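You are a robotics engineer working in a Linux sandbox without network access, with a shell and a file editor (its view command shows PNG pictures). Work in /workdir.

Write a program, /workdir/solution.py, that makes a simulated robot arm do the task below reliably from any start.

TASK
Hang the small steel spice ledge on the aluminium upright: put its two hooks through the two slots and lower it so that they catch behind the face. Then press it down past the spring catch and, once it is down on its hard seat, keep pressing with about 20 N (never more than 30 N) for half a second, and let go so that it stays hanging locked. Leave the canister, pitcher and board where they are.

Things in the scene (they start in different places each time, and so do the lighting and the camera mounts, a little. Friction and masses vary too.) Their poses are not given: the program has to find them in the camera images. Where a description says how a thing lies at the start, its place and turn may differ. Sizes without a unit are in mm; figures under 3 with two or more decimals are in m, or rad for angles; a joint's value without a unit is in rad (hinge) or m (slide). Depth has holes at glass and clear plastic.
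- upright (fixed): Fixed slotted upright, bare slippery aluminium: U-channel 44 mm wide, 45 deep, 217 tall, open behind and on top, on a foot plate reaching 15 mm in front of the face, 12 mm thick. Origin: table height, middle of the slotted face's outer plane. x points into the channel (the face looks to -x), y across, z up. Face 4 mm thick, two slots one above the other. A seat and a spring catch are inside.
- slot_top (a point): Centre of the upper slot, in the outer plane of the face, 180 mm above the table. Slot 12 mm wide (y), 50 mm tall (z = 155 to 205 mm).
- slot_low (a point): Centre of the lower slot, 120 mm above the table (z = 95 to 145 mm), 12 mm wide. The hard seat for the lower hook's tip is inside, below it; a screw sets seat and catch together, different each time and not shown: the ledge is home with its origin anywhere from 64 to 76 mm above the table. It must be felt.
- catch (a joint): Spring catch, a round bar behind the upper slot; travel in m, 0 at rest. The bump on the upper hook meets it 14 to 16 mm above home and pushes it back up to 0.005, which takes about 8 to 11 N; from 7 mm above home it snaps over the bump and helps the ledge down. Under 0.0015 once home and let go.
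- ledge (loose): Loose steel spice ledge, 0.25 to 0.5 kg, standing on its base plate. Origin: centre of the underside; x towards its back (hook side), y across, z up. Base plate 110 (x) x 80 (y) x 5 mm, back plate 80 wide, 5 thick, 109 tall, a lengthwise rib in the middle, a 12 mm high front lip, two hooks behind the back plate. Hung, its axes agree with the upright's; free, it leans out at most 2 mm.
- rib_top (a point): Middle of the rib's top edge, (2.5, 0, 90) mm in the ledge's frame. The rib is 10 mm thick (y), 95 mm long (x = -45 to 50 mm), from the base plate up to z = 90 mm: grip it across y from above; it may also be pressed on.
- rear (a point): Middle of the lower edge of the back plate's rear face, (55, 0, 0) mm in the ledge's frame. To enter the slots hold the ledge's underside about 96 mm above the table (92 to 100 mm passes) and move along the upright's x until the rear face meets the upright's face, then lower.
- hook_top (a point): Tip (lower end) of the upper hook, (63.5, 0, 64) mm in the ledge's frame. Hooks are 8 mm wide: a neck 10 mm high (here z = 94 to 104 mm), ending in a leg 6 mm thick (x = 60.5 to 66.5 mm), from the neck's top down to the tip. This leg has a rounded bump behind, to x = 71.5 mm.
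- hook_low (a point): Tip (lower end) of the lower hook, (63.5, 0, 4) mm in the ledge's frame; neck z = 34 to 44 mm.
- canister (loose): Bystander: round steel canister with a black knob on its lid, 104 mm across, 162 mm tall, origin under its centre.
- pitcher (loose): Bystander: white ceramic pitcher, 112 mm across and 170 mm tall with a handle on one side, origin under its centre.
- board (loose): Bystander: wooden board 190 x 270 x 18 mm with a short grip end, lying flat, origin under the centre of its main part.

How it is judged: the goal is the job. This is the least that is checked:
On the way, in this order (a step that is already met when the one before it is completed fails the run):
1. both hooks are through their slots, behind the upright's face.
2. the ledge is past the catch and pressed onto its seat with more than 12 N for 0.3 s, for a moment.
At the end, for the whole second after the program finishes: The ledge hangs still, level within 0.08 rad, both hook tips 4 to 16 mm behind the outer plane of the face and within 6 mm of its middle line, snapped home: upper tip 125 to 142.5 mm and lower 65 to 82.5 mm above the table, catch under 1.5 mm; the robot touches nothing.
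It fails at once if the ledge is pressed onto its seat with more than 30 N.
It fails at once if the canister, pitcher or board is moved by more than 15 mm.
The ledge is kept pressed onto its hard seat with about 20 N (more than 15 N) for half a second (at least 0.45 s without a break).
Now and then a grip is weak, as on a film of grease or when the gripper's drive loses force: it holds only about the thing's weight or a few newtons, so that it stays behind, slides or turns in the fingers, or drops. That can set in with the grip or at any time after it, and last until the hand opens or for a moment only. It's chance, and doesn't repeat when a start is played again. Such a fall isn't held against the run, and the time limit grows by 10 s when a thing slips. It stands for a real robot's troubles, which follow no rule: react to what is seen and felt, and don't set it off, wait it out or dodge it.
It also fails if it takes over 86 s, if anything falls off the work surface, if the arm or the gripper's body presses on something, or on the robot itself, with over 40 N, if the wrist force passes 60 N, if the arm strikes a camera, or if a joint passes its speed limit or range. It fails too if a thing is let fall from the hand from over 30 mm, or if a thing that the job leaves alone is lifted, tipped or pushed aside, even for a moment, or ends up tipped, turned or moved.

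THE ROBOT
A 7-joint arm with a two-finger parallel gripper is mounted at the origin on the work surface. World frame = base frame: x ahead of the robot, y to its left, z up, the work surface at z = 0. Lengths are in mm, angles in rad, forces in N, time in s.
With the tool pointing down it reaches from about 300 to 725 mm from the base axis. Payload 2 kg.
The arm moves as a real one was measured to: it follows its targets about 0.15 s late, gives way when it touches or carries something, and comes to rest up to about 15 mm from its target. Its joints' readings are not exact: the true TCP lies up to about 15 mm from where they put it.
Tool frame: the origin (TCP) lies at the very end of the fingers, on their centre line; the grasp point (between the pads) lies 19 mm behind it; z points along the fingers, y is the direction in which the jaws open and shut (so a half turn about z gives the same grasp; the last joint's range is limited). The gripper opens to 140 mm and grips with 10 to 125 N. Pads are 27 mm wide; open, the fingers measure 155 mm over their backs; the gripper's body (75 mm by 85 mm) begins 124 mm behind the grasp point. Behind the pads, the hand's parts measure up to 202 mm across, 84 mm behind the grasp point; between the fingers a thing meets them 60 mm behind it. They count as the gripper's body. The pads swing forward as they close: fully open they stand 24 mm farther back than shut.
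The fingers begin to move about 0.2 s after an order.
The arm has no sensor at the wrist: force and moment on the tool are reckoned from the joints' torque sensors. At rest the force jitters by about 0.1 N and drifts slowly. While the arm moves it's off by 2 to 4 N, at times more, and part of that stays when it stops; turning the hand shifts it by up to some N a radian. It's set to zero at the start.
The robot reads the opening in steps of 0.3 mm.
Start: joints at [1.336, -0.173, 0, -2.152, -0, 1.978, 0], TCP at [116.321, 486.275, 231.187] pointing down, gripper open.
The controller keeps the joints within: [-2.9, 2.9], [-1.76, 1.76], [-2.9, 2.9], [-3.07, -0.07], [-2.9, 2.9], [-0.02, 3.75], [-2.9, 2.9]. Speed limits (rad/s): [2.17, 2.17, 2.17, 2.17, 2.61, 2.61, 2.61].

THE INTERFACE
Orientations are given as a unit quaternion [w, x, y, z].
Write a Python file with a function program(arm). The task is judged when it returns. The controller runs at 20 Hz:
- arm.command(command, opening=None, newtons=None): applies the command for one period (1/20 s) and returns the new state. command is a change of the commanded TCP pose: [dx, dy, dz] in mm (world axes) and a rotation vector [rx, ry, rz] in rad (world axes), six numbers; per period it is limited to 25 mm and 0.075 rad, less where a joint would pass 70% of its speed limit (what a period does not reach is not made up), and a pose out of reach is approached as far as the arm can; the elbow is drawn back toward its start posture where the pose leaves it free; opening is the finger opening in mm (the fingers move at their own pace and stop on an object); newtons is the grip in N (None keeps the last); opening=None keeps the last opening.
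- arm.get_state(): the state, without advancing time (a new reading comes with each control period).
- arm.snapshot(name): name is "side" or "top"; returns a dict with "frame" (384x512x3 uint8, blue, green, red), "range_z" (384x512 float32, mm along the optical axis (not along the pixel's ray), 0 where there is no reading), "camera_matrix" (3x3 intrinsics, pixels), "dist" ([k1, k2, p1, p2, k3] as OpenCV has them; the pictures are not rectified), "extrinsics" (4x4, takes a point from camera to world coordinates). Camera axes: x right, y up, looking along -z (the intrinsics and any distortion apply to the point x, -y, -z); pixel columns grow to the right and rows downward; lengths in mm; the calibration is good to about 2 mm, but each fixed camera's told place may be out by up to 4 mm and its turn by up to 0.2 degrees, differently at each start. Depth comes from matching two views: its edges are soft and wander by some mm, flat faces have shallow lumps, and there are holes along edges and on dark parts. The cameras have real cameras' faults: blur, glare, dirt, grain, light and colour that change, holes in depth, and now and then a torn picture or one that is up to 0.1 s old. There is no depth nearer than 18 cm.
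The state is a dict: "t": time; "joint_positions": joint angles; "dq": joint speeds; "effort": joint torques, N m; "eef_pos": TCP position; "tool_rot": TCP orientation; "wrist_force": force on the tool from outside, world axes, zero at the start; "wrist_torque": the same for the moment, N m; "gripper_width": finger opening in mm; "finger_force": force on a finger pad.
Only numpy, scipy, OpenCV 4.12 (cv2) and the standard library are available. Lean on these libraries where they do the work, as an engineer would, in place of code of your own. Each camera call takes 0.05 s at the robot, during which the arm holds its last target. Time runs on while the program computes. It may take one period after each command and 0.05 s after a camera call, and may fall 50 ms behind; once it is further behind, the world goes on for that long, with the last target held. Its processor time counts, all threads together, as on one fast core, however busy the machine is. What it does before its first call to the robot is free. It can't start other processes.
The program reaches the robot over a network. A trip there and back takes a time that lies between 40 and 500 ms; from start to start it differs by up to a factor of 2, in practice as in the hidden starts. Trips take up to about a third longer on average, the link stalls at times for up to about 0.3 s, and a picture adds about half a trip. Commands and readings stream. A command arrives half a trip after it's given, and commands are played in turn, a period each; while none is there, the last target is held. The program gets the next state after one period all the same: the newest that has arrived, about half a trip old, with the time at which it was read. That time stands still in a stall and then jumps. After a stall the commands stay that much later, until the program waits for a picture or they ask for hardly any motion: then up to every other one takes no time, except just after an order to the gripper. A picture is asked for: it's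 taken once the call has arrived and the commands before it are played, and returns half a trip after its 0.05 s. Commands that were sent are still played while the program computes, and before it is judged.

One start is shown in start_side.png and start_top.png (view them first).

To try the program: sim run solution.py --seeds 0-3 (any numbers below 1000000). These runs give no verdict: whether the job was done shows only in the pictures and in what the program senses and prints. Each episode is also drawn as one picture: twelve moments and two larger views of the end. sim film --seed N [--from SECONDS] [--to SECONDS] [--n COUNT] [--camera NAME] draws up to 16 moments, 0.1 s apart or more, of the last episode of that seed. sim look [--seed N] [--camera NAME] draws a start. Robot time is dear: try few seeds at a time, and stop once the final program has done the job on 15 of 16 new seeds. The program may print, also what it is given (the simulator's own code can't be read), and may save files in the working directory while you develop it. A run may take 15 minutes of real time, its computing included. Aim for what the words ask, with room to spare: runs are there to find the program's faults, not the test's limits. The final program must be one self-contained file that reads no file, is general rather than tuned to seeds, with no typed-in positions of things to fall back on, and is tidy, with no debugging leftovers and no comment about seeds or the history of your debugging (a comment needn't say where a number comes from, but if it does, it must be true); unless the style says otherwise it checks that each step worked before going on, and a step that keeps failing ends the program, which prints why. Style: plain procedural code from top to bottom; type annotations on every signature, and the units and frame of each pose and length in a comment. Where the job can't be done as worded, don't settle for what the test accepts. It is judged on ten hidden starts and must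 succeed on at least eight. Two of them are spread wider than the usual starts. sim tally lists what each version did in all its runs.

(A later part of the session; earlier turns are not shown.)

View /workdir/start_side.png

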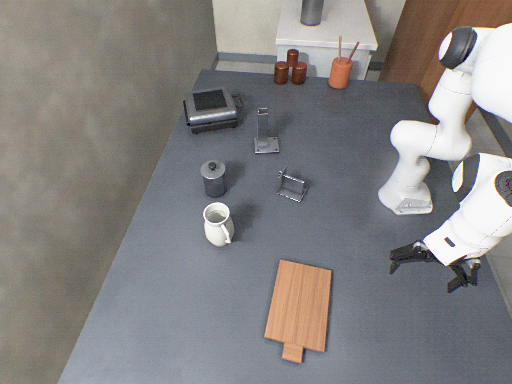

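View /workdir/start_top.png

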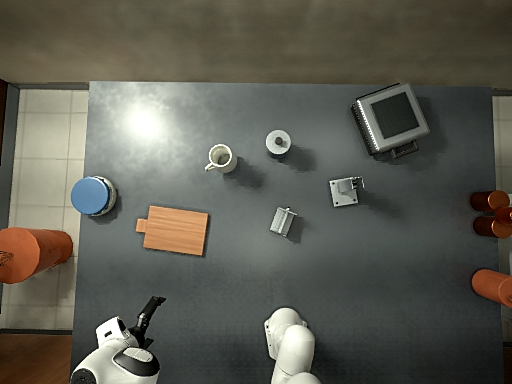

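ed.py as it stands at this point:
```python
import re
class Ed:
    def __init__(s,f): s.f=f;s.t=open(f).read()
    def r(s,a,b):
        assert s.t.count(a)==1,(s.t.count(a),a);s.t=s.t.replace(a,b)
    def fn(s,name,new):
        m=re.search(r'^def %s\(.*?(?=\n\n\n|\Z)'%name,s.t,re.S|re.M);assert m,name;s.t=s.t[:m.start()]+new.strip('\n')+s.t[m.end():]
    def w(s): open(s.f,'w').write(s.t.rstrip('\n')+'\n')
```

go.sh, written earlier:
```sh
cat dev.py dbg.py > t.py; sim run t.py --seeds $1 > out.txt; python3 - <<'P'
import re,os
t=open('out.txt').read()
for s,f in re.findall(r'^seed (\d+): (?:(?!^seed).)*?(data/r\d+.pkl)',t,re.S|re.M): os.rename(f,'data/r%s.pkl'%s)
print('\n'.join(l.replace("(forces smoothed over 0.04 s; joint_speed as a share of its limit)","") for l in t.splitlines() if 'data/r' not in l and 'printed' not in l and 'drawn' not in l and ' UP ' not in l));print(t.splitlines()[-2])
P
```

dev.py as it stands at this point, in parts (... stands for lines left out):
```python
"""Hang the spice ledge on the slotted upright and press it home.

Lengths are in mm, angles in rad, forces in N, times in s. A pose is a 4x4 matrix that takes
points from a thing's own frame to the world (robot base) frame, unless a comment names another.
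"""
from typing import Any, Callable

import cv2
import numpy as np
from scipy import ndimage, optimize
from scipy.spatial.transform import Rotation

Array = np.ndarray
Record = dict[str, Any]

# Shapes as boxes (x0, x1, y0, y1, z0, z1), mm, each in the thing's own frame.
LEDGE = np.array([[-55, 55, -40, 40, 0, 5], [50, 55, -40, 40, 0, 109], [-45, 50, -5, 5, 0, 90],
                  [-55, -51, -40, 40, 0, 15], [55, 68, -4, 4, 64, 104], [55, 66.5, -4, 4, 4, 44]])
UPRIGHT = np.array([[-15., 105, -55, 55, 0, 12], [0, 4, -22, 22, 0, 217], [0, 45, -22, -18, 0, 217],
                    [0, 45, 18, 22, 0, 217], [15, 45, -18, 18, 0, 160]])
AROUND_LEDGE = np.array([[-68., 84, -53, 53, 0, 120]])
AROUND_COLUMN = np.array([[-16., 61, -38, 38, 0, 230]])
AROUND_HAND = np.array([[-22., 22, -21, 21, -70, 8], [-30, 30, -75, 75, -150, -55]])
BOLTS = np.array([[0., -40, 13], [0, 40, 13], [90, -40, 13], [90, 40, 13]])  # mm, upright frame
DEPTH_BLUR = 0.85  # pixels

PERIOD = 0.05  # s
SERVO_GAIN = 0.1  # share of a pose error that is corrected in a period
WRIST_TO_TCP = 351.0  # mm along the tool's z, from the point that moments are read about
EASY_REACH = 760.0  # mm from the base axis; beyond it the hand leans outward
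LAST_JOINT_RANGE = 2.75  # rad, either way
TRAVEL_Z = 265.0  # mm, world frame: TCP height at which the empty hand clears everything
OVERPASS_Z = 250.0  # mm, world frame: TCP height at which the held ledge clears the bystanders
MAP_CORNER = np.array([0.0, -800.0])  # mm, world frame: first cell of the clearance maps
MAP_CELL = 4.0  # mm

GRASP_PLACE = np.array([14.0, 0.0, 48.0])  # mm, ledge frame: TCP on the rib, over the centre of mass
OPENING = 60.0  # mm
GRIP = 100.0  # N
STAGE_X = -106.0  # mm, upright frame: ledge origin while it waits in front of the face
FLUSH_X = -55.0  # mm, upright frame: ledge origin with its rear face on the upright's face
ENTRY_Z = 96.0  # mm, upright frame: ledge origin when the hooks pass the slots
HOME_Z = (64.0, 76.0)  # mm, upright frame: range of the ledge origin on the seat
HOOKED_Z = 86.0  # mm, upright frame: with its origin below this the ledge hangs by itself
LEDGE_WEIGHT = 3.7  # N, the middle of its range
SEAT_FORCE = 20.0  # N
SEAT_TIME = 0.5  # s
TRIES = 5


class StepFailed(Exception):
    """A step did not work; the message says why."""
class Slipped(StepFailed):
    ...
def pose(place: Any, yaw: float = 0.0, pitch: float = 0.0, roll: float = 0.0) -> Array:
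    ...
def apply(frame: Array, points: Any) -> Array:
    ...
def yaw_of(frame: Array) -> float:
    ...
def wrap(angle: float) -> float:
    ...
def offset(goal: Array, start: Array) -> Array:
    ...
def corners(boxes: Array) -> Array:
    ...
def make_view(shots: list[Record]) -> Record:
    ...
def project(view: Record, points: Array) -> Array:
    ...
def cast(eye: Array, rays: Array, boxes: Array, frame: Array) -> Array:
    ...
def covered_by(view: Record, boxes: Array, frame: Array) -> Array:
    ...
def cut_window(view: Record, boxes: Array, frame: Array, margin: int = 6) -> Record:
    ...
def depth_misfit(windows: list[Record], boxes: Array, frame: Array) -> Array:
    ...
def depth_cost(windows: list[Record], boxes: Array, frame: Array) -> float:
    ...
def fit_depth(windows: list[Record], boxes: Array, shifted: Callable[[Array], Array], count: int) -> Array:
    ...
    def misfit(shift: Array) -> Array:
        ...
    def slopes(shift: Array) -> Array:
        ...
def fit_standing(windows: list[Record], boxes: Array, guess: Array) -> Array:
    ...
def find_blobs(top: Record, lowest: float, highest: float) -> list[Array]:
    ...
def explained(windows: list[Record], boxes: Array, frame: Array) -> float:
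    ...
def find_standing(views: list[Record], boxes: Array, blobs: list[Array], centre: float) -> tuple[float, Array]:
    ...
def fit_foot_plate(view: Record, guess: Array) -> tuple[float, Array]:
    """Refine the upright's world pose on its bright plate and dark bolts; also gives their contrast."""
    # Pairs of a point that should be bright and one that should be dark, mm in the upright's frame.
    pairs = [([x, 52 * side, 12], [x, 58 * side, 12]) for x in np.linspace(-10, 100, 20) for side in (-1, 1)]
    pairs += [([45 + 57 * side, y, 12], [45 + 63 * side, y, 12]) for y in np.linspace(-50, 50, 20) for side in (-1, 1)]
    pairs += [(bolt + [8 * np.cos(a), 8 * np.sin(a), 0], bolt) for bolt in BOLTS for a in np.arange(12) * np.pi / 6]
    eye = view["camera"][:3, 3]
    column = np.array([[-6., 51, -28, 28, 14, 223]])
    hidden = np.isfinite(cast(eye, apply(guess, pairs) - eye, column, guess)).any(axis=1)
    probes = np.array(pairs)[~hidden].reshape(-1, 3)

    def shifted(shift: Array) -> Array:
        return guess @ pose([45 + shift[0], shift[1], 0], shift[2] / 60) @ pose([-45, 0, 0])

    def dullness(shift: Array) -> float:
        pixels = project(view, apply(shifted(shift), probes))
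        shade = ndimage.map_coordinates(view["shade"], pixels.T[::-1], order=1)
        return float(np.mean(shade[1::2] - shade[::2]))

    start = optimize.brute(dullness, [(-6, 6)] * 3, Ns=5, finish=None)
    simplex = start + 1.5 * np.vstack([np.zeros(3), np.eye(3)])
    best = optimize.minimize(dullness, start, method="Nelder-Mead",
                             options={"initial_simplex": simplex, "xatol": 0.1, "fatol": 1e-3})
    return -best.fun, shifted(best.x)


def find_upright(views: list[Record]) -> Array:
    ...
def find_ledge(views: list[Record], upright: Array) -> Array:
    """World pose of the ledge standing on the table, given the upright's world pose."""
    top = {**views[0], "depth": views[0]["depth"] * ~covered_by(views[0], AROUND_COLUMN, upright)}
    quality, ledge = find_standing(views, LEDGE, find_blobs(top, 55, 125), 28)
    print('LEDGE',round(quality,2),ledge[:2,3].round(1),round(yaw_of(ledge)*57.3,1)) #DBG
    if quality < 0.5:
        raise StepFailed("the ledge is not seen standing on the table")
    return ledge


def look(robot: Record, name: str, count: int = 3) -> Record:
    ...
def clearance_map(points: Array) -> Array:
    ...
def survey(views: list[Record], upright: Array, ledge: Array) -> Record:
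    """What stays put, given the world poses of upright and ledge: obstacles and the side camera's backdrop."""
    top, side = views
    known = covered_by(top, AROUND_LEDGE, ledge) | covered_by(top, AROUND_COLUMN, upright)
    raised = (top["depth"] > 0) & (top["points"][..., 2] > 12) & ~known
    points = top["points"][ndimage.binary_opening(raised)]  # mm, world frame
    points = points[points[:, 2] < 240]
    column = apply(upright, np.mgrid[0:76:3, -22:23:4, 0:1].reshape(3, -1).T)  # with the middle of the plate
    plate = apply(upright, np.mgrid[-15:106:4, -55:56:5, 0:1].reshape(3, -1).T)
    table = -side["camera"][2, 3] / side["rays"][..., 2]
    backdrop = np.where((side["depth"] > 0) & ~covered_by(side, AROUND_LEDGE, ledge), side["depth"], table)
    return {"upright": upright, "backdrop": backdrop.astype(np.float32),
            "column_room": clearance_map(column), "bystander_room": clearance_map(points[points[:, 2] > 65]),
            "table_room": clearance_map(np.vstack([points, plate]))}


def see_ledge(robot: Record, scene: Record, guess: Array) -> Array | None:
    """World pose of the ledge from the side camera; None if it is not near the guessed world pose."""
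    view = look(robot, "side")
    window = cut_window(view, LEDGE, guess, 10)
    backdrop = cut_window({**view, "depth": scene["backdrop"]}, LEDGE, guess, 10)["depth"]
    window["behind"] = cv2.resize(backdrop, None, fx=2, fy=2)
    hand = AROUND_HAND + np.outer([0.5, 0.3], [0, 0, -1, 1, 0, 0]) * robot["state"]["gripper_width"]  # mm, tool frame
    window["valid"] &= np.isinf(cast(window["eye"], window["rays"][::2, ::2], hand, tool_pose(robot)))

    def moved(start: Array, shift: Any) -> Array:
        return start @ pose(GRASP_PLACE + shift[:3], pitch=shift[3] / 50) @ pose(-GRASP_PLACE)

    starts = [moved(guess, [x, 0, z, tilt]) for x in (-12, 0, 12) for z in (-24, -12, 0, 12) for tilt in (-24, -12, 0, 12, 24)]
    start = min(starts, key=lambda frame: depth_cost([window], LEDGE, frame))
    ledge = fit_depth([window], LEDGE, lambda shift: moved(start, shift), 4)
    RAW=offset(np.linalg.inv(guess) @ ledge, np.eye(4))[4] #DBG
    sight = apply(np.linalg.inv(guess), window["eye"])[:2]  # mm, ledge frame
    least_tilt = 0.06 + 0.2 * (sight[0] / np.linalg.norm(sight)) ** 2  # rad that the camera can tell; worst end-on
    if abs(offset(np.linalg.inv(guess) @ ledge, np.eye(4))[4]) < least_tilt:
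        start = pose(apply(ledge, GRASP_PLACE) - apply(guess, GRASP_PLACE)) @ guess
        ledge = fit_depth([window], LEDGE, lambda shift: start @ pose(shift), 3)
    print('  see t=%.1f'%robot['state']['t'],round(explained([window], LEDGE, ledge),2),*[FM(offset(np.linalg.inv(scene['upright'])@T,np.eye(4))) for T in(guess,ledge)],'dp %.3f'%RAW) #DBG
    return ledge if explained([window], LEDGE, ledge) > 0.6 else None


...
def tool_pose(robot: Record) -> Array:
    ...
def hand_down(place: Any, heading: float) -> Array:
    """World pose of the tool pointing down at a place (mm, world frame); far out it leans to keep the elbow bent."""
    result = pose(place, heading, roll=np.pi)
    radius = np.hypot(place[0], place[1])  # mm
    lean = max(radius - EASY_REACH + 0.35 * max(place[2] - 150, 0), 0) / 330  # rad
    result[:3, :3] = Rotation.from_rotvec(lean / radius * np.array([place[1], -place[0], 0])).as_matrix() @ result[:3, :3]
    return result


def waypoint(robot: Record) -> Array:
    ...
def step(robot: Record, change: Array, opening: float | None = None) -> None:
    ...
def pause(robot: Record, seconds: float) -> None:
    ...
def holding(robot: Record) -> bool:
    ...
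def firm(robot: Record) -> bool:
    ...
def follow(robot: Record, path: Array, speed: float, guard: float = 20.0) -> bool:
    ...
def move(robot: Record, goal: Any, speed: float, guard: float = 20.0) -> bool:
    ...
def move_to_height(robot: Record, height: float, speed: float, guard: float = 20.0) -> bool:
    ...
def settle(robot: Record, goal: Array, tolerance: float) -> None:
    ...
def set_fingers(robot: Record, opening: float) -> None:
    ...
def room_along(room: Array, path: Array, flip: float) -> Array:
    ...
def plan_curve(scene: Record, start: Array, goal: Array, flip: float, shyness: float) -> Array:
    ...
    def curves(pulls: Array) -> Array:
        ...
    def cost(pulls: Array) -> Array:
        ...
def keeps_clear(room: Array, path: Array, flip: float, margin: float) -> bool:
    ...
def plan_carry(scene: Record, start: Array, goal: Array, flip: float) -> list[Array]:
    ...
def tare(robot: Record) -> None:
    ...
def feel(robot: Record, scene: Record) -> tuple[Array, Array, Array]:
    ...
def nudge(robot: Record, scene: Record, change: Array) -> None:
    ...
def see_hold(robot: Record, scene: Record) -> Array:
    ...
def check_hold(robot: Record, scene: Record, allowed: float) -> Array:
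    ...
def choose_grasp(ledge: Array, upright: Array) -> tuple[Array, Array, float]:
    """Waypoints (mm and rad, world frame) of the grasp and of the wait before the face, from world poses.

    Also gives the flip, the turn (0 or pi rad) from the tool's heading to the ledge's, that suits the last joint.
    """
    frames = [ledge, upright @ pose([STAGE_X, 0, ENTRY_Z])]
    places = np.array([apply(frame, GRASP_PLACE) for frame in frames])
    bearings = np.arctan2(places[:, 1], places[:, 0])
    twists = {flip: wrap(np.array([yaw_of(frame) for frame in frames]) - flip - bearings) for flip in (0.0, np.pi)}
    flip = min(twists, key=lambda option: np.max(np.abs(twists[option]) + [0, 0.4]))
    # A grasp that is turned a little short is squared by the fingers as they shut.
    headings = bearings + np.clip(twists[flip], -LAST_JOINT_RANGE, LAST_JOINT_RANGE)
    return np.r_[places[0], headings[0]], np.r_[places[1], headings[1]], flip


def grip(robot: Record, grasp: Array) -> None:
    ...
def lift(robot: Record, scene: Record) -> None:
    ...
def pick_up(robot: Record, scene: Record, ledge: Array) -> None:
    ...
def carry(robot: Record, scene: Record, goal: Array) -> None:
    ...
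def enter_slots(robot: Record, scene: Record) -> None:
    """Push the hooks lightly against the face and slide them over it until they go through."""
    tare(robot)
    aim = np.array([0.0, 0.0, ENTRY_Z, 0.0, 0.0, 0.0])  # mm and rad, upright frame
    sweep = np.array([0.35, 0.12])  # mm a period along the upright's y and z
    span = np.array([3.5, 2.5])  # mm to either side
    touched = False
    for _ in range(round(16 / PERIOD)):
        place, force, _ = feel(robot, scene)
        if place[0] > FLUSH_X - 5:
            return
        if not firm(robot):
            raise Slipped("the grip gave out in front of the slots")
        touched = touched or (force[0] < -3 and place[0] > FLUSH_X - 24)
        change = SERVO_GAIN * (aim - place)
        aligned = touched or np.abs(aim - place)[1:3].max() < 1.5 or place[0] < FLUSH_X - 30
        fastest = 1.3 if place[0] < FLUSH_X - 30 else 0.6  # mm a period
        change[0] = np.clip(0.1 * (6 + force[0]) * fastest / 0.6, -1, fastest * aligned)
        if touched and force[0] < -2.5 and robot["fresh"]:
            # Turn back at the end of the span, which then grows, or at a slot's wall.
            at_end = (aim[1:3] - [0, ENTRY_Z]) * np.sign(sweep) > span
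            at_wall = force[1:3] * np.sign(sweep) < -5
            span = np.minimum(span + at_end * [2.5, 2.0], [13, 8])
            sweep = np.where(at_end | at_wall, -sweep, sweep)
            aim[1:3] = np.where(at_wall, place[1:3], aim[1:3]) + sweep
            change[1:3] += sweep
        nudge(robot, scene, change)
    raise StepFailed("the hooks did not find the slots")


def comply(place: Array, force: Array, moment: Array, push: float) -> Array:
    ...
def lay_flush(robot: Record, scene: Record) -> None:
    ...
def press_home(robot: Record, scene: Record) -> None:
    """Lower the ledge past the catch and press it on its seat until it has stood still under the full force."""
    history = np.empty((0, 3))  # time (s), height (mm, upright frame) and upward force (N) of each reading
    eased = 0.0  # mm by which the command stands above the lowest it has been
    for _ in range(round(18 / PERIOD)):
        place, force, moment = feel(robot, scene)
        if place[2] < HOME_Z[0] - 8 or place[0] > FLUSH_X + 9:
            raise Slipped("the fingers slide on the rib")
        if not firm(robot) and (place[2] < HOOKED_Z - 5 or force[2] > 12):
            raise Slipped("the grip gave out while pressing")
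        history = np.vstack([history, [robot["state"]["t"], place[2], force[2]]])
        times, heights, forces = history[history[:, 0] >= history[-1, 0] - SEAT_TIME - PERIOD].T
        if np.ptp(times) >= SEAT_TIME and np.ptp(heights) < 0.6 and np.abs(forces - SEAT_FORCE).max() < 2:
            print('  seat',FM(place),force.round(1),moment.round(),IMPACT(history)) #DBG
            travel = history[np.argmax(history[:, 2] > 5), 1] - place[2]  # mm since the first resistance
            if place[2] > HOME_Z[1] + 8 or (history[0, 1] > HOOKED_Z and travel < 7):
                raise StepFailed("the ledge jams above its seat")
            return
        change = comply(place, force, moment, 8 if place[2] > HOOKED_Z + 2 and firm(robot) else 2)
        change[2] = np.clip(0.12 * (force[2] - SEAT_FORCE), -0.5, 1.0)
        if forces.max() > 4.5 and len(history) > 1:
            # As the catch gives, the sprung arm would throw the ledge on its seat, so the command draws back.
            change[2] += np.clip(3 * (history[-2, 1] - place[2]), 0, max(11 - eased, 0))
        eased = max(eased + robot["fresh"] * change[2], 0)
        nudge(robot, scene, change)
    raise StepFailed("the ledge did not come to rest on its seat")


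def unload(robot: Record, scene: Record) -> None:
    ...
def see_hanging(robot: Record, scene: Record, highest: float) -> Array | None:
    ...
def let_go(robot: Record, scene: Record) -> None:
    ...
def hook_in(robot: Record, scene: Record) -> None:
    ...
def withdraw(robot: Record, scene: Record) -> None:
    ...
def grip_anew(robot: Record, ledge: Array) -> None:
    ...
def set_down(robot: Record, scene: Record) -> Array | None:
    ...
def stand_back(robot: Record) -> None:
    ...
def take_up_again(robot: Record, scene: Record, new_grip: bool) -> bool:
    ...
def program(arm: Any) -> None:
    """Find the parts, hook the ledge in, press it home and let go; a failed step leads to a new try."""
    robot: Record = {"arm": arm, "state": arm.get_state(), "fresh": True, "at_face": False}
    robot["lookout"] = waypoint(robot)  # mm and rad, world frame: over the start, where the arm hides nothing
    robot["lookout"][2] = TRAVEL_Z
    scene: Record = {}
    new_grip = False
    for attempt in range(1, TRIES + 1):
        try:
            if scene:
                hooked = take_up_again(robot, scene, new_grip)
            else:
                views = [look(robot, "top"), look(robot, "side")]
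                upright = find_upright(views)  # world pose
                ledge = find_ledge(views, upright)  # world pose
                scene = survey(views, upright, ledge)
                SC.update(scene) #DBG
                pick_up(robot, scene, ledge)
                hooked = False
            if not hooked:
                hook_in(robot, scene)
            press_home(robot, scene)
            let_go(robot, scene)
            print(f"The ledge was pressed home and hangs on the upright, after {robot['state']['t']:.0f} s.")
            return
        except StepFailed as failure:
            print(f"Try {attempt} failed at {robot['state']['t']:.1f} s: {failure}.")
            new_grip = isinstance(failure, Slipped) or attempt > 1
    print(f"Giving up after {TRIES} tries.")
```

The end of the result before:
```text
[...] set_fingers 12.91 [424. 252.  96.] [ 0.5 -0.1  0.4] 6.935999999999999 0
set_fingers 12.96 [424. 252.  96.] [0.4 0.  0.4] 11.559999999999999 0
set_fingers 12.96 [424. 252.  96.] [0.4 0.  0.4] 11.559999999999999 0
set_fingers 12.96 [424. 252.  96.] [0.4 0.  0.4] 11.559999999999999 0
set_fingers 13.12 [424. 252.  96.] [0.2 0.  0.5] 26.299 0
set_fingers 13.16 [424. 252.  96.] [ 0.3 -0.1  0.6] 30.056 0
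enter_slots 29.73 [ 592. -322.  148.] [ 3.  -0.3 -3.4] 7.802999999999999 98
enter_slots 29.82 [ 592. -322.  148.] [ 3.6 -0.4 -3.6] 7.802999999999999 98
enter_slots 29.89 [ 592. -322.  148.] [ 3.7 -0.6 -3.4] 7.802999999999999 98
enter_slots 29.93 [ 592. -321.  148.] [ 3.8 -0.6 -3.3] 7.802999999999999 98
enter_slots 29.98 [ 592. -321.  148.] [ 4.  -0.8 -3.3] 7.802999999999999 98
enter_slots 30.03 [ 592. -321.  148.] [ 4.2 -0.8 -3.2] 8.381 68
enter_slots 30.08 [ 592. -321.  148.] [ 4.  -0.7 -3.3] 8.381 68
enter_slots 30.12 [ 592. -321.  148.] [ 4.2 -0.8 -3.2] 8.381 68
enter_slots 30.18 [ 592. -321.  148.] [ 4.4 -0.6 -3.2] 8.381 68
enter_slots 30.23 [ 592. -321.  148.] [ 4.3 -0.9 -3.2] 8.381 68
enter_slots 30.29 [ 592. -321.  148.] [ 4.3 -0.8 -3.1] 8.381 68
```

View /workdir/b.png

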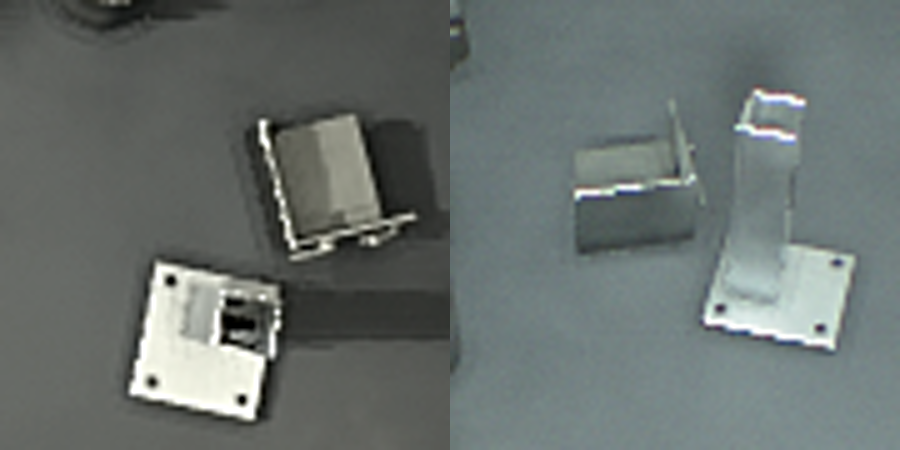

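```bash
cd /workdir; python3 - <<'E'
from ed import Ed
e=Ed('dev.py')
e.r('''    if quality < 0.5:
        raise StepFailed("the ledge''','''    if quality < 0.55:
        raise StepFailed("the ledge''')
e.r('''8 if place[2] > HOOKED_Z + 2 and firm(robot) else 2)''','''7 if place[2] > HOOKED_Z and force[2] < 6 and firm(robot) else 3)''')
e.r('''            change[2] += np.clip(3 * (history[-2, 1] - place[2]), 0, max(11 - eased, 0))
''','''            sunk = history[-2, 1] - place[2]  # mm
            giving = sunk > 0.25 and force[2] < forces.max() - 0.7
            change[2] += np.clip(3 * sunk + 10 * giving, 0, max(min(1.15 * forces.max(), 17) - eased, 0))
''')
e.r("if forces.max() > 4.5 and","if forces.max() > 5.5 and")
e.r("range(round(18 / PERIOD))","range(round(20 / PERIOD))")
e.fn('see_hanging','''
def see_on_upright(robot: Record, scene: Record) -> Array | None:
    """World pose of the ledge if it is up at the slots, however it hangs there."""
    seen = see_ledge(robot, scene, scene["upright"] @ pose([FLUSH_X, 0, HOME_Z[1]]))
    return seen if seen is not None and seen[2, 3] > 35 else None


def hangs(ledge: Array | None, upright: Array, highest: float) -> bool:
    """Whether the ledge hangs level on the upright (world poses), its origin below highest (mm, world frame)."""
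    if ledge is None:
        return False
    place = offset(np.linalg.inv(upright) @ ledge, pose([FLUSH_X, 0, 0]))  # mm and rad, upright's axes
    return bool(np.abs(place[:2]).max() < 9 and HOME_Z[0] - 8 < place[2] < highest and abs(place[4]) < 0.1)
''')
e.r('if see_hanging(robot, scene, HOME_Z[1] + 8) is None:','if not hangs(see_on_upright(robot, scene), scene["upright"], HOME_Z[1] + 8):')
e.r('''        change = np.zeros(6)
        change[1:3] = np.clip(0.08 * force[1:3] + [0, np.clip(SERVO_GAIN * (ENTRY_Z - place[2]), -0.6, 0.6)], -1, 1)
        if abs(place[2] - ENTRY_Z) < 2 or count * PERIOD > 1.2:''','''        short = ENTRY_Z - place[2] + 63.5 * place[4]  # mm by which the lower hook is too low to pass its slot
        change = np.zeros(6)
        change[1:3] = np.clip(0.08 * force[1:3] + [0, np.clip(SERVO_GAIN * short, -0.6, 0.6)], -1, 1)
        if abs(short) < 2 or count * PERIOD > 1.2:''')
e.r("for count in range(round(5 / PERIOD))","for count in range(round(7 / PERIOD))")
e.r('''    grip(robot, np.r_[apply(ledge, GRASP_PLACE + [0, across, 0]), here[3]])''','''    overhang = 50 * max(ledge[2, 0], 0)  # mm by which the back plate of a drooping ledge leans over the rib
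    grip(robot, np.r_[apply(ledge, GRASP_PLACE + [-overhang, across, 0]), here[3]])''')
e.r('''    if not np.allclose(spot, here):
''','''    if here[2] > GRASP_PLACE[2] + 50 and not np.allclose(spot, here):
''')
e.r('''        if robot["state"]["wrist_force"][2] < free_force + 5:
''','''        if holding(robot) and height < here[2] and robot["state"]["wrist_force"][2] < free_force + 5:
''')
e.r('''        ledge = see_hanging(robot, scene, HOOKED_Z)  # world pose, here and below
        if ledge is not None:
            set_fingers(robot, OPENING)
            ledge = see_hanging(robot, scene, ENTRY_Z)
        if ledge is not None:
            grip_anew(robot, ledge)
            robot["hold"] = np.linalg.inv(tool_pose(robot)) @ ledge
            robot["tare"][2] -= LEDGE_WEIGHT  # the seat carries it besides the hand's push
            return True
        withdraw(robot, scene)
''','''        ledge = see_on_upright(robot, scene)  # world pose, here and below
        hooked = hangs(ledge, scene["upright"], HOOKED_Z if holding(robot) else ENTRY_Z)
        if hooked or (ledge is not None and not holding(robot)):
            set_fingers(robot, OPENING)
            grip_anew(robot, ledge)
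            robot["tare"][2] -= LEDGE_WEIGHT  # this tare was taken with the hand empty
            robot["hold"] = np.linalg.inv(tool_pose(robot)) @ ledge
            robot["hold"] = see_hold(robot, scene)
            if hooked:
                return True
            new_grip = True
        elif holding(robot):
            ledge = see_ledge(robot, scene, tool_pose(robot) @ robot["hold"])
            if ledge is not None:
                robot["hold"] = np.linalg.inv(tool_pose(robot)) @ ledge
        withdraw(robot, scene)
''')
e.r('''    seen = see_ledge(robot, scene, tool_pose(robot) @ robot["hold"])  # world pose
    if seen is not None:
        robot["hold"] = np.linalg.inv(tool_pose(robot)) @ seen
''','')
e.w()
E
cat >> ex.py <<'E'
_firm=firm
def firm(robot):
    if FS['done'] and not FS['on']:
        if robot['state']['gripper_width']>30:FS['on']=True
        elif HOW[0]==0:return False
    return _firm(robot)
E
t(){ (cat ex.py; echo "WHERE,WHEN,HOW=$2") > ex2.py; bash go.sh $1-$1 ex2.py; }
t 7 "'enter_slots',62,(16,10)"; t 11 "'press_home',20,(0,10)"; t 12 "'enter_slots',55,(0,10)"
```

```text
seed 7: ran (67.83 s, 1.66 s of it while the program computed)
  peaks : {'wrist_N': 14.88, 'joint_speed': 0.28}
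    LEDGE 0.81 [517.9 173.6] -98.0
      see t=13.1 0.96 [0.9 -249.6 90.1 | 0.003 0.032 1.601] [9.6 -252.3 94.7 | 0.003 0.032 1.601] dp -0.003
      room 32.6 r 584.0
      room 55.3 r 584.0
      see t=18.0 0.88 [-102.7 0.1 96.2 | -0.005 -0.007 -0.010] [-96.3 -10.3 90.8 | -0.005 -0.007 -0.010] dp -0.048
       INJECT 21.1917
    Try 1 failed at 21.5 s: the ledge has left the fingers.
      see t=22.4 0.96 [-55.0 0.0 76.0 | 0.000 0.000 0.000] [-52.9 -0.4 70.8 | 0.000 -0.249 0.000] dp -0.249
      see t=28.6 0.95 [-52.9 -0.4 70.8 | 0.000 -0.249 0.000] [-49.4 -2.0 62.5 | 0.000 -0.456 0.000] dp -0.206
      see t=38.2 0.96 [-128.2 -5.7 0.0 | 0.000 0.000 0.006] [-97.5 -15.8 0.5 | 0.000 0.000 0.006] dp -0.001
      see t=43.7 0.86 [-103.8 -6.5 95.1 | -0.000 0.035 0.006] [-104.9 -14.2 97.9 | -0.000 0.035 0.006] dp -0.042
      room 27.9 r 584.0
      room 66.0 r 584.0
      see t=46.9 0.9 [-105.1 0.3 94.8 | 0.002 -0.004 0.003] [-109.1 -7.4 92.8 | 0.002 -0.004 0.003] dp -0.001
      see t=53.4 0.89 [-57.1 0.3 98.4 | 0.000 0.019 0.008] [-55.8 -0.5 100.5 | 0.000 0.019 0.008] dp -0.037
      seat [-55.5 -1.3 66.7 | -0.001 0.000 0.009] [-2.7  0.  19.9] [ 62. -88.  54.] v_impact [19. 27. 38. 20.] catch 11.7
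      see t=66.3 0.93 [-55.0 0.0 76.0 | 0.000 0.000 0.000] [-54.9 -1.2 67.0 | 0.000 0.000 0.000] dp -0.056
    The ledge was pressed home and hangs on the upright, after 66 s.
1 run
seed 7 drawn, picture: /workdir/pics/film_24_7.png
seed 11: ran (55.93 s, 1.21 s of it while the program computed)
  peaks : {'wrist_N': 16.32, 'joint_speed': 0.38}
    LEDGE 0.75 [564.7  36.2] 49.0
      see t=15.9 0.94 [133.5 -208.8 83.7 | 0.000 -0.007 -1.993] [141.4 -214.2 92.6 | 0.000 -0.007 -1.993] dp 0.011
      room 20.0 r 761.0
      room 32.8 r 761.0
      see t=24.4 0.9 [-108.8 -3.6 96.0 | -0.001 0.013 0.001] [-109.7 -17.9 95.2 | -0.001 0.013 0.001] dp 0.007
      see t=33.5 0.93 [-54.3 2.5 97.8 | -0.001 0.014 0.000] [-55.4 2.6 95.6 | -0.001 0.014 0.000] dp 0.053
       INJECT 34.6
    Try 1 failed at 35.9 s: the grip gave out while pressing.
      see t=37.4 0.96 [-55.0 0.0 76.0 | 0.000 0.000 0.000] [-56.7 3.1 77.1 | 0.000 0.000 0.000] dp 0.033
      see t=43.2 0.95 [-56.7 3.1 77.1 | 0.000 0.000 0.000] [-55.6 2.9 77.8 | 0.000 0.000 0.000] dp 0.034
      seat [-55.9 2.8 63.3 | 0.001 0.011 -0.001] [-3.5 -0.5 19.7] [  36. -190.   19.] v_impact [21. 32. 42. 47.] catch 10.1
      see t=54.4 0.96 [-55.0 0.0 76.0 | 0.000 0.000 0.000] [-56.1 4.9 62.3 | 0.000 0.000 0.000] dp 0.017
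    The ledge was pressed home and hangs on the upright, after 54 s.
1 run
seed 11 drawn, picture: /workdir/pics/film_25_11.png
seed 12: ran (64.93 s, 1.72 s of it while the program computed)
  peaks : {'wrist_N': 15.29, 'joint_speed': 0.39}
    LEDGE 0.9 [436.  234.2] -92.6
      see t=13.2 0.94 [266.6 -411.6 94.7 | -0.006 0.026 1.730] [275.2 -407.4 96.0 | -0.006 0.026 1.730] dp 0.042
      room 33.9 r 745.0
      room 54.3 r 745.0
      see t=20.0 0.92 [-104.4 0.0 97.8 | 0.001 -0.005 -0.003] [-98.6 -13.9 96.8 | 0.001 -0.005 -0.003] dp -0.015
       INJECT 22.8417
    Try 1 failed at 22.9 s: the grip gave out in front of the slots.
      see t=23.8 0.93 [-55.0 0.0 76.0 | 0.000 0.000 0.000] [-58.0 1.2 95.1 | 0.000 0.000 0.000] dp -0.021
      see t=24.5 0.92 [-57.5 -0.9 96.0 | -0.002 0.000 0.002] [-57.6 0.0 97.0 | -0.002 0.000 0.002] dp -0.040
      room 25.8 r 754.0
      room 54.2 r 754.0
      see t=33.1 0.95 [-115.3 12.4 0.0 | 0.000 0.000 0.018] [-107.7 -1.7 -0.3 | 0.000 0.000 0.018] dp -0.027
      see t=39.0 0.89 [-102.8 12.2 97.4 | -0.001 -0.003 0.023] [-105.7 -0.9 98.6 | -0.001 -0.003 0.023] dp -0.017
      room 28.7 r 745.0
      room 55.0 r 745.0
      see t=42.3 0.89 [-103.9 0.1 95.8 | 0.001 -0.001 -0.001] [-109.1 -12.7 97.2 | 0.001 -0.001 -0.001] dp 0.008
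      see t=50.2 0.87 [-57.4 0.1 96.2 | 0.001 0.003 -0.001] [-57.7 1.3 97.0 | 0.001 0.003 -0.001] dp 0.012
      seat [-57.6 1.7 67.9 | -0.002 -0.016 -0.011] [-1.9 -0.1 19.6] [-153. -122.  -36.] v_impact [ 4. 11. 19. 12.] catch 12.9
      see t=63.4 0.94 [-55.0 0.0 76.0 | 0.000 0.000 0.000] [-55.7 0.6 67.6 | 0.000 0.000 0.000] dp -0.037
    The ledge was pressed home and hangs on the upright, after 63 s.
1 run
seed 12 drawn, picture: /workdir/pics/film_26_12.png
```

```bash
cd /workdir; python3 - <<'E'
from ed import Ed
e=Ed('dev.py')
e.r("LAST_JOINT_RANGE = 2.75","LAST_JOINT_RANGE = 2.78")
e.r('''    # A grasp that is turned a little short is squared by the fingers as they shut.
    headings = bearings + np.clip(twists[flip], -LAST_JOINT_RANGE, LAST_JOINT_RANGE)
''','''    headings = bearings + np.clip(twists[flip], -LAST_JOINT_RANGE, LAST_JOINT_RANGE)
    # A hand that is turned a little short keeps farther from the back plate; shutting it squares the ledge.
    places[0] -= 30 * max(abs(twists[flip][0]) - LAST_JOINT_RANGE, 0) * ledge[:3, 0]
''')
e.r('''                raise StepFailed("the ledge jams above its seat")
''','''                raise StepFailed("the ledge jams above its seat")
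            print(f"Held on the seat at {place[2]:.1f} mm with {forces.min():.1f} to {forces.max():.1f} N, "
                  f"{travel:.1f} mm below the first resistance.")
''')
e.r('"The ledge was pressed home and hangs on the upright, after','"The ledge hangs at home after')
e.r('''    starts = [moved(guess, [x, 0, z, tilt]) for x in (-12, 0, 12) for z in (-24, -12, 0, 12) for tilt in (-24, -12, 0, 12, 24)]''','''    starts = [moved(guess, [x, 0, z, tilt])  # world poses; shifts in mm, ledge frame, the tilt as mm at 50 mm
              for x in (-12, 0, 12) for z in (-24, -12, 0, 12) for tilt in (-24, -12, 0, 12, 24)]''')
e.r('''unless a comment names another.
''','''unless a comment names another.
A waypoint is the TCP's place (mm, world frame) and the heading (rad) of the hand, which points down.

Two records are passed along. "scene" holds what stays put (see survey). "robot" holds the arm, its
newest state, "hold" (the ledge's pose in the tool frame), "tare" (force and moment without contact),
"flip" (see choose_grasp), the waypoints "stage" and "lookout", and whether the ledge is "at_face".
''')
e.r('''    result[:3, :3] = Rotation.from_rotvec(lean / radius * np.array([place[1], -place[0], 0])).as_matrix() @ result[:3, :3]''','''    axis = np.array([place[1], -place[0], 0]) / radius
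    result[:3, :3] = Rotation.from_rotvec(lean * axis).as_matrix() @ result[:3, :3]''')
e.r("14, 223]])","14, 223]])  # mm, upright frame")
e.r("    frames = [ledge, upright @ pose([STAGE_X, 0, ENTRY_Z])]","    frames = [ledge, upright @ pose([STAGE_X, 0, ENTRY_Z])]  # world poses of the ledge")
e.r("for frame in frames])\n    bearings","for frame in frames])  # mm, world frame\n    bearings")
e.r("    column = apply(upright, np.mgrid","    # Footprints as points, mm in the world frame.\n    column = apply(upright, np.mgrid")
e.r("change[0] = np.clip(0.1 * (6 + force[0]) * fastest / 0.6, -1, fastest * aligned)","change[0] = np.clip(fastest * (1 + force[0] / SEARCH_FORCE), -1, fastest * aligned)")
e.r("SEAT_FORCE = 20.0","SEARCH_FORCE = 6.0  # N\nSEAT_FORCE = 20.0")
e.r("    return ledge\n\n\ndef look","    return ledge\n\n\ndef look")
e.w()
E
grep -v '#DBG' dev.py > solution.py; awk 'length>120{print FILENAME": "FNR}' solution.py; wc -l solution.py; sed -n '1,55p;/^def enter_slots/,$p' solution.py; sim run solution.py --seeds 100-105 | sed 's/(forces smoothed.*limit)//'
```

```text
855 solution.py
"""Hang the spice ledge on the slotted upright and press it home.

Lengths are in mm, angles in rad, forces in N, times in s. A pose is a 4x4 matrix that takes
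points from a thing's own frame to the world (robot base) frame, unless a comment names another.
A waypoint is the TCP's place (mm, world frame) and the heading (rad) of the hand, which points down.

Two records are passed along. "scene" holds what stays put (see survey). "robot" holds the arm, its
newest state, "hold" (the ledge's pose in the tool frame), "tare" (force and moment without contact),
"flip" (see choose_grasp), the waypoints "stage" and "lookout", and whether the ledge is "at_face".
"""
from typing import Any, Callable

import cv2
import numpy as np
from scipy import ndimage, optimize
from scipy.spatial.transform import Rotation

Array = np.ndarray
Record = dict[str, Any]

# Shapes as boxes (x0, x1, y0, y1, z0, z1), mm, each in the thing's own frame.
LEDGE = np.array([[-55, 55, -40, 40, 0, 5], [50, 55, -40, 40, 0, 109], [-45, 50, -5, 5, 0, 90],
                  [-55, -51, -40, 40, 0, 15], [55, 68, -4, 4, 64, 104], [55, 66.5, -4, 4, 4, 44]])
UPRIGHT = np.array([[-15., 105, -55, 55, 0, 12], [0, 4, -22, 22, 0, 217], [0, 45, -22, -18, 0, 217],
                    [0, 45, 18, 22, 0, 217], [15, 45, -18, 18, 0, 160]])
AROUND_LEDGE = np.array([[-68., 84, -53, 53, 0, 120]])
AROUND_COLUMN = np.array([[-16., 61, -38, 38, 0, 230]])
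AROUND_HAND = np.array([[-22., 22, -21, 21, -70, 8], [-30, 30, -75, 75, -150, -55]])
BOLTS = np.array([[0., -40, 13], [0, 40, 13], [90, -40, 13], [90, 40, 13]])  # mm, upright frame
DEPTH_BLUR = 0.85  # pixels

PERIOD = 0.05  # s
SERVO_GAIN = 0.1  # share of a pose error that is corrected in a period
WRIST_TO_TCP = 351.0  # mm along the tool's z, from the point that moments are read about
EASY_REACH = 760.0  # mm from the base axis; beyond it the hand leans outward
LAST_JOINT_RANGE = 2.78  # rad, either way
TRAVEL_Z = 265.0  # mm, world frame: TCP height at which the empty hand clears everything
OVERPASS_Z = 250.0  # mm, world frame: TCP height at which the held ledge clears the bystanders
MAP_CORNER = np.array([0.0, -800.0])  # mm, world frame: first cell of the clearance maps
MAP_CELL = 4.0  # mm

GRASP_PLACE = np.array([14.0, 0.0, 48.0])  # mm, ledge frame: TCP on the rib, over the centre of mass
OPENING = 60.0  # mm
GRIP = 100.0  # N
STAGE_X = -106.0  # mm, upright frame: ledge origin while it waits in front of the face
FLUSH_X = -55.0  # mm, upright frame: ledge origin with its rear face on the upright's face
ENTRY_Z = 96.0  # mm, upright frame: ledge origin when the hooks pass the slots
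HOME_Z = (64.0, 76.0)  # mm, upright frame: range of the ledge origin on the seat
HOOKED_Z = 86.0  # mm, upright frame: with its origin below this the ledge hangs by itself
LEDGE_WEIGHT = 3.7  # N, the middle of its range
SEARCH_FORCE = 6.0  # N
SEAT_FORCE = 20.0  # N
SEAT_TIME = 0.5  # s
TRIES = 5

def enter_slots(robot: Record, scene: Record) -> None:
    """Push the hooks lightly against the face and slide them over it until they go through."""
    tare(robot)
    aim = np.array([0.0, 0.0, ENTRY_Z, 0.0, 0.0, 0.0])  # mm and rad, upright frame
    sweep = np.array([0.35, 0.12])  # mm a period along the upright's y and z
    span = np.array([3.5, 2.5])  # mm to either side
    touched = False
    for _ in range(round(16 / PERIOD)):
        place, force, _ = feel(robot, scene)
        if place[0] > FLUSH_X - 5:
            return
        if not firm(robot):
            raise Slipped("the grip gave out in front of the slots")
        touched = touched or (force[0] < -3 and place[0] > FLUSH_X - 24)
        change = SERVO_GAIN * (aim - place)
        aligned = touched or np.abs(aim - place)[1:3].max() < 1.5 or place[0] < FLUSH_X - 30
        fastest = 1.3 if place[0] < FLUSH_X - 30 else 0.6  # mm a period
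        change[0] = np.clip(fastest * (1 + force[0] / SEARCH_FORCE), -1, fastest * aligned)
        if touched and force[0] < -2.5 and robot["fresh"]:
            # Turn back at the end of the span, which then grows, or at a slot's wall.
            at_end = (aim[1:3] - [0, ENTRY_Z]) * np.sign(sweep) > span
            at_wall = force[1:3] * np.sign(sweep) < -5
            span = np.minimum(span + at_end * [2.5, 2.0], [13, 8])
            sweep = np.where(at_end | at_wall, -sweep, sweep)
            aim[1:3] = np.where(at_wall, place[1:3], aim[1:3]) + sweep
            change[1:3] += sweep
        nudge(robot, scene, change)
    raise StepFailed("the hooks did not find the slots")


def comply(place: Array, force: Array, moment: Array, push: float) -> Array:
    """Change (mm and rad, upright's axes) that keeps the rear face flat on the face with a push (N).

    It takes what feel gives. The ledge turns with the moment as if on a soft spring about level.
    """
    beyond_noise = moment - np.clip(moment, [-200, -150, -50], [200, 150, 50])
    turn = np.clip(np.array([2e-6, 3.5e-6, 6e-6]) * beyond_noise - 0.03 * place[3:], -0.0015, 0.0015)
    return np.r_[np.clip(0.1 * (push + force[0]), -0.7, 0.7), np.clip(0.04 * force[1], -0.3, 0.3), 0, turn]


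def lay_flush(robot: Record, scene: Record) -> None:
    """Push the rear face flat on the upright's face, so that both legs are behind it, and check by camera."""
    flat = 0  # periods in a row with the push near the middle of the rear face
    for _ in range(round(2.5 / PERIOD)):
        place, force, moment = feel(robot, scene)
        if place[0] > FLUSH_X + 9:
            raise Slipped("the fingers slide along the rib")
        if not firm(robot):
            return  # the ledge is safest lowered onto its hooks at once
        flat = flat + 1 if force[0] < -8 and abs(moment[1]) < -25 * force[0] else 0
        if flat >= 5:
            break
        change = comply(place, force, moment, 12)
        change[2] = SERVO_GAIN * (ENTRY_Z - place[2]) + 0.05 * force[2]
        nudge(robot, scene, change)
    robot["hold"] = check_hold(robot, scene, 9)
    if abs(feel(robot, scene)[0][0] - FLUSH_X) > 7:
        raise StepFailed("the ledge does not lie against the face")


def press_home(robot: Record, scene: Record) -> None:
    """Lower the ledge past the catch and press it on its seat until it has stood still under the full force."""
    history = np.empty((0, 3))  # time (s), height (mm, upright frame) and upward force (N) of each reading
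    eased = 0.0  # mm by which the command stands above the lowest it has been
    for _ in range(round(20 / PERIOD)):
        place, force, moment = feel(robot, scene)
        if place[2] < HOME_Z[0] - 8 or place[0] > FLUSH_X + 9:
            raise Slipped("the fingers slide on the rib")
        if not firm(robot) and (place[2] < HOOKED_Z - 5 or force[2] > 12):
            raise Slipped("the grip gave out while pressing")
        history = np.vstack([history, [robot["state"]["t"], place[2], force[2]]])
        times, heights, forces = history[history[:, 0] >= history[-1, 0] - SEAT_TIME - PERIOD].T
        if np.ptp(times) >= SEAT_TIME and np.ptp(heights) < 0.6 and np.abs(forces - SEAT_FORCE).max() < 2:
            travel = history[np.argmax(history[:, 2] > 5), 1] - place[2]  # mm since the first resistance
            if place[2] > HOME_Z[1] + 8 or (history[0, 1] > HOOKED_Z and travel < 7):
                raise StepFailed("the ledge jams above its seat")
            print(f"Held on the seat at {place[2]:.1f} mm with {forces.min():.1f} to {forces.max():.1f} N, "
                  f"{travel:.1f} mm below the first resistance.")
            return
        change = comply(place, force, moment, 7 if place[2] > HOOKED_Z and force[2] < 6 and firm(robot) else 3)
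        change[2] = np.clip(0.12 * (force[2] - SEAT_FORCE), -0.5, 1.0)
        if forces.max() > 5.5 and len(history) > 1:
            # As the catch gives, the sprung arm would throw the ledge on its seat, so the command draws back.
            sunk = history[-2, 1] - place[2]  # mm
            giving = sunk > 0.25 and force[2] < forces.max() - 0.7
            change[2] += np.clip(3 * sunk + 10 * giving, 0, max(min(1.15 * forces.max(), 17) - eased, 0))
        eased = max(eased + robot["fresh"] * change[2], 0)
        nudge(robot, scene, change)
    raise StepFailed("the ledge did not come to rest on its seat")


def unload(robot: Record, scene: Record) -> None:
    """Give way until the hand hardly pushes on the ledge."""
    for _ in range(round(2.5 / PERIOD)):
        place, force, moment = feel(robot, scene)
        if force[2] < 6 and abs(force[0]) < 3:
            return
        change = comply(place, force, moment, 0)
        change[2] = np.clip(0.1 * (force[2] - 2), 0, 1.2)
        nudge(robot, scene, change)


def see_on_upright(robot: Record, scene: Record) -> Array | None:
    """World pose of the ledge if it is up at the slots, however it hangs there."""
    seen = see_ledge(robot, scene, scene["upright"] @ pose([FLUSH_X, 0, HOME_Z[1]]))
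    return seen if seen is not None and seen[2, 3] > 35 else None


def hangs(ledge: Array | None, upright: Array, highest: float) -> bool:
    """Whether the ledge hangs level on the upright (world poses), its origin below highest (mm, world frame)."""
    if ledge is None:
        return False
    place = offset(np.linalg.inv(upright) @ ledge, pose([FLUSH_X, 0, 0]))  # mm and rad, upright's axes
    return bool(np.abs(place[:2]).max() < 9 and HOME_Z[0] - 8 < place[2] < highest and abs(place[4]) < 0.1)


def let_go(robot: Record, scene: Record) -> None:
    """Take the load off, open the hand, draw it away and check that the ledge hangs at home."""
    unload(robot, scene)
    set_fingers(robot, OPENING)
    here = waypoint(robot)
    if not move(robot, [*(here[:2] - 20 * scene["upright"][:2, 0]), TRAVEL_Z - 20, here[3]], 100, 12):
        raise StepFailed("the hand did not come free of the ledge")
    if not hangs(see_on_upright(robot, scene), scene["upright"], HOME_Z[1] + 8):
        raise StepFailed("the ledge does not hang at home")


def hook_in(robot: Record, scene: Record) -> None:
    """Carry the ledge before the face, measure it there and put its hooks through the slots."""
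    carry(robot, scene, robot["stage"])
    settle(robot, hand_down(robot["stage"][:3], robot["stage"][3]), 3)
    pause(robot, 0.15)
    robot["hold"] = check_hold(robot, scene, 35)
    robot["at_face"] = True
    enter_slots(robot, scene)
    lay_flush(robot, scene)


# ---------------------------------------------------------------- after a step has failed

def withdraw(robot: Record, scene: Record) -> None:
    """Raise the held ledge to the height of entry and draw its hooks gently out of the slots."""
    for count in range(round(7 / PERIOD)):
        if not holding(robot):
            return
        place, force, _ = feel(robot, scene)
        if place[0] < STAGE_X + 12:
            return
        short = ENTRY_Z - place[2] + 63.5 * place[4]  # mm by which the lower hook is too low to pass its slot
        change = np.zeros(6)
        change[1:3] = np.clip(0.08 * force[1:3] + [0, np.clip(SERVO_GAIN * short, -0.6, 0.6)], -1, 1)
        if abs(short) < 2 or count * PERIOD > 1.2:
            change[0] = np.clip(0.15 * (force[0] - 8), -1.2, 1.2)
        nudge(robot, scene, change)
    raise StepFailed("the hooks do not come out of the slots")


def grip_anew(robot: Record, ledge: Array) -> None:
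    """Shut the open fingers, which are still on both sides of the rib, on the ledge at a world pose."""
    here = waypoint(robot)
    across = apply(np.linalg.inv(ledge), here[:3])[1]  # mm, ledge frame
    overhang = 50 * max(ledge[2, 0], 0)  # mm by which the back plate of a drooping ledge leans over the rib
    grip(robot, np.r_[apply(ledge, GRASP_PLACE + [-overhang, across, 0]), here[3]])


def set_down(robot: Record, scene: Record) -> Array | None:
    """Stand the held ledge on the nearest free spot and open the hand; gives its world pose if it is seen there."""
    here = waypoint(robot)
    shifts = np.mgrid[-300:301:15, -300:301:15].reshape(2, -1).T  # mm, world axes
    spots = here + np.pad(shifts, ((0, 0), (0, 2)))
    radius = np.hypot(spots[:, 0], spots[:, 1])
    free = (room_along(scene["table_room"], spots, robot["flip"]) > 22) & (radius > 350) & (radius < EASY_REACH)
    spot = spots[np.argmin(np.where(free, np.hypot(*shifts.T), np.inf))]
    if here[2] > GRASP_PLACE[2] + 50 and not np.allclose(spot, here):
        carry(robot, scene, spot)
    free_force = robot["state"]["wrist_force"][2]
    for height, speed in ((GRASP_PLACE[2] + 45, 80), (GRASP_PLACE[2] - 12, 30)):  # mm, world frame, and mm/s
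        if holding(robot) and height < here[2] and robot["state"]["wrist_force"][2] < free_force + 5:
            move_to_height(robot, height, speed, 7)
    set_fingers(robot, OPENING)
    here = waypoint(robot)
    seen = see_ledge(robot, scene, pose([*here[:2], 0], here[3] + robot["flip"]) @ pose([-GRASP_PLACE[0], 0, 0]))
    return seen if seen is not None and abs(seen[2, 3]) < 8 and seen[2, 2] > 0.99 else None


def stand_back(robot: Record) -> None:
    """Take the empty hand up and out of the cameras' way."""
    if robot["state"]["gripper_width"] < OPENING - 10:
        set_fingers(robot, OPENING)
    if not (move_to_height(robot, TRAVEL_Z, 140) and move(robot, robot["lookout"], 320)):
        raise StepFailed("the hand met something while it drew back")


def take_up_again(robot: Record, scene: Record, new_grip: bool) -> bool:
    """Get a good hold of the ledge, wherever a failed step has left it; gives whether it is hooked in."""
    pause(robot, 0.3)
    if robot["at_face"]:
        if holding(robot):
            unload(robot, scene)
        ledge = see_on_upright(robot, scene)  # world pose, here and below
        hooked = hangs(ledge, scene["upright"], HOOKED_Z if holding(robot) else ENTRY_Z)
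        if hooked or (ledge is not None and not holding(robot)):
            set_fingers(robot, OPENING)
            grip_anew(robot, ledge)
            robot["tare"][2] -= LEDGE_WEIGHT  # this tare was taken with the hand empty
            robot["hold"] = np.linalg.inv(tool_pose(robot)) @ ledge
            robot["hold"] = see_hold(robot, scene)
            if hooked:
                return True
            new_grip = True
        elif holding(robot):
            ledge = see_ledge(robot, scene, tool_pose(robot) @ robot["hold"])
            if ledge is not None:
                robot["hold"] = np.linalg.inv(tool_pose(robot)) @ ledge
        withdraw(robot, scene)
        robot["at_face"] = False
    if holding(robot) and not new_grip:
        return False
    ledge = set_down(robot, scene) if holding(robot) else None
    if ledge is not None:
        grip_anew(robot, ledge)
        lift(robot, scene)
    else:
        stand_back(robot)
        pick_up(robot, scene, find_ledge([look(robot, "top"), look(robot, "side")], scene["upright"]))
    return False


# ---------------------------------------------------------------- the job

def program(arm: Any) -> None:
    """Find the parts, hook the ledge in, press it home and let go; a failed step leads to a new try."""
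    robot: Record = {"arm": arm, "state": arm.get_state(), "fresh": True, "at_face": False}
    robot["lookout"] = waypoint(robot)  # mm and rad, world frame: over the start, where the arm hides nothing
    robot["lookout"][2] = TRAVEL_Z
    scene: Record = {}
    new_grip = False
    for attempt in range(1, TRIES + 1):
        try:
            if scene:
                hooked = take_up_again(robot, scene, new_grip)
            else:
                views = [look(robot, "top"), look(robot, "side")]
                upright = find_upright(views)  # world pose
                ledge = find_ledge(views, upright)  # world pose
                scene = survey(views, upright, ledge)
                pick_up(robot, scene, ledge)
                hooked = False
            if not hooked:
                hook_in(robot, scene)
            press_home(robot, scene)
            let_go(robot, scene)
            print(f"The ledge hangs at home after {robot['state']['t']:.0f} s.")
            return
        except StepFailed as failure:
            print(f"Try {attempt} failed at {robot['state']['t']:.1f} s: {failure}.")
            new_grip = isinstance(failure, Slipped) or attempt > 1
    print(f"Giving up after {TRIES} tries.")
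seed 100: stopped at 86.00 s: out of time (86.0 s, 1.76 s of it while the program computed)
  peaks : {'wrist_N': 40.5, 'joint_speed': 0.43}
  printed:
    Try 1 failed at 23.7 s: the arm does not reach its goal.
    Try 2 failed at 31.3 s: the arm does not reach its goal.
    Try 3 failed at 32.3 s: the grip gave out or the ledge met something on the way.
    Try 4 failed at 54.2 s: the arm does not reach its goal.
seed 101: ran (51.38 s, 0.9 s of it while the program computed)
  peaks : {'wrist_N': 16.47, 'joint_speed': 0.53}
  printed:
    Held on the seat at 69.1 mm with 18.1 to 20.8 N, 15.8 mm below the first resistance.
    The ledge hangs at home after 50 s.
seed 102: ran (46.28 s, 0.96 s of it while the program computed)
  peaks : {'wrist_N': 19.42, 'joint_speed': 0.54}
  printed:
    Held on the seat at 72.1 mm with 18.1 to 21.7 N, 15.2 mm below the first resistance.
    The ledge hangs at home after 45 s.
seed 103: ran (42.49 s, 0.91 s of it while the program computed)
  peaks : {'wrist_N': 16.53, 'joint_speed': 0.37}
  printed:
    Held on the seat at 71.9 mm with 18.1 to 19.7 N, 16.4 mm below the first resistance.
    The ledge hangs at home after 41 s.
seed 104: ran (42.73 s, 0.88 s of it while the program computed)
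  peaks : {'wrist_N': 19.09, 'joint_speed': 0.24}
  printed:
    Held on the seat at 69.4 mm with 19.9 to 22.0 N, 15.6 mm below the first resistance.
    The ledge hangs at home after 41 s.
seed 105: ran (42.54 s, 0.96 s of it while the program computed)
  peaks : {'wrist_N': 16.97, 'joint_speed': 0.21}
  printed:
    Held on the seat at 68.9 mm with 18.2 to 20.0 N, 14.8 mm below the first resistance.
    The ledge hangs at home after 41 s.
seed 100 drawn, picture: /workdir/pics/film_32_100.png
seed 101 drawn, picture: /workdir/pics/film_32_101.png
seed 102 drawn, picture: /workdir/pics/film_32_102.png
seed 103 drawn, picture: /workdir/pics/film_32_103.png
seed 104 drawn, picture: /workdir/pics/film_32_104.png
seed 105 drawn, picture: /workdir/pics/film_32_105.png
6 run
```

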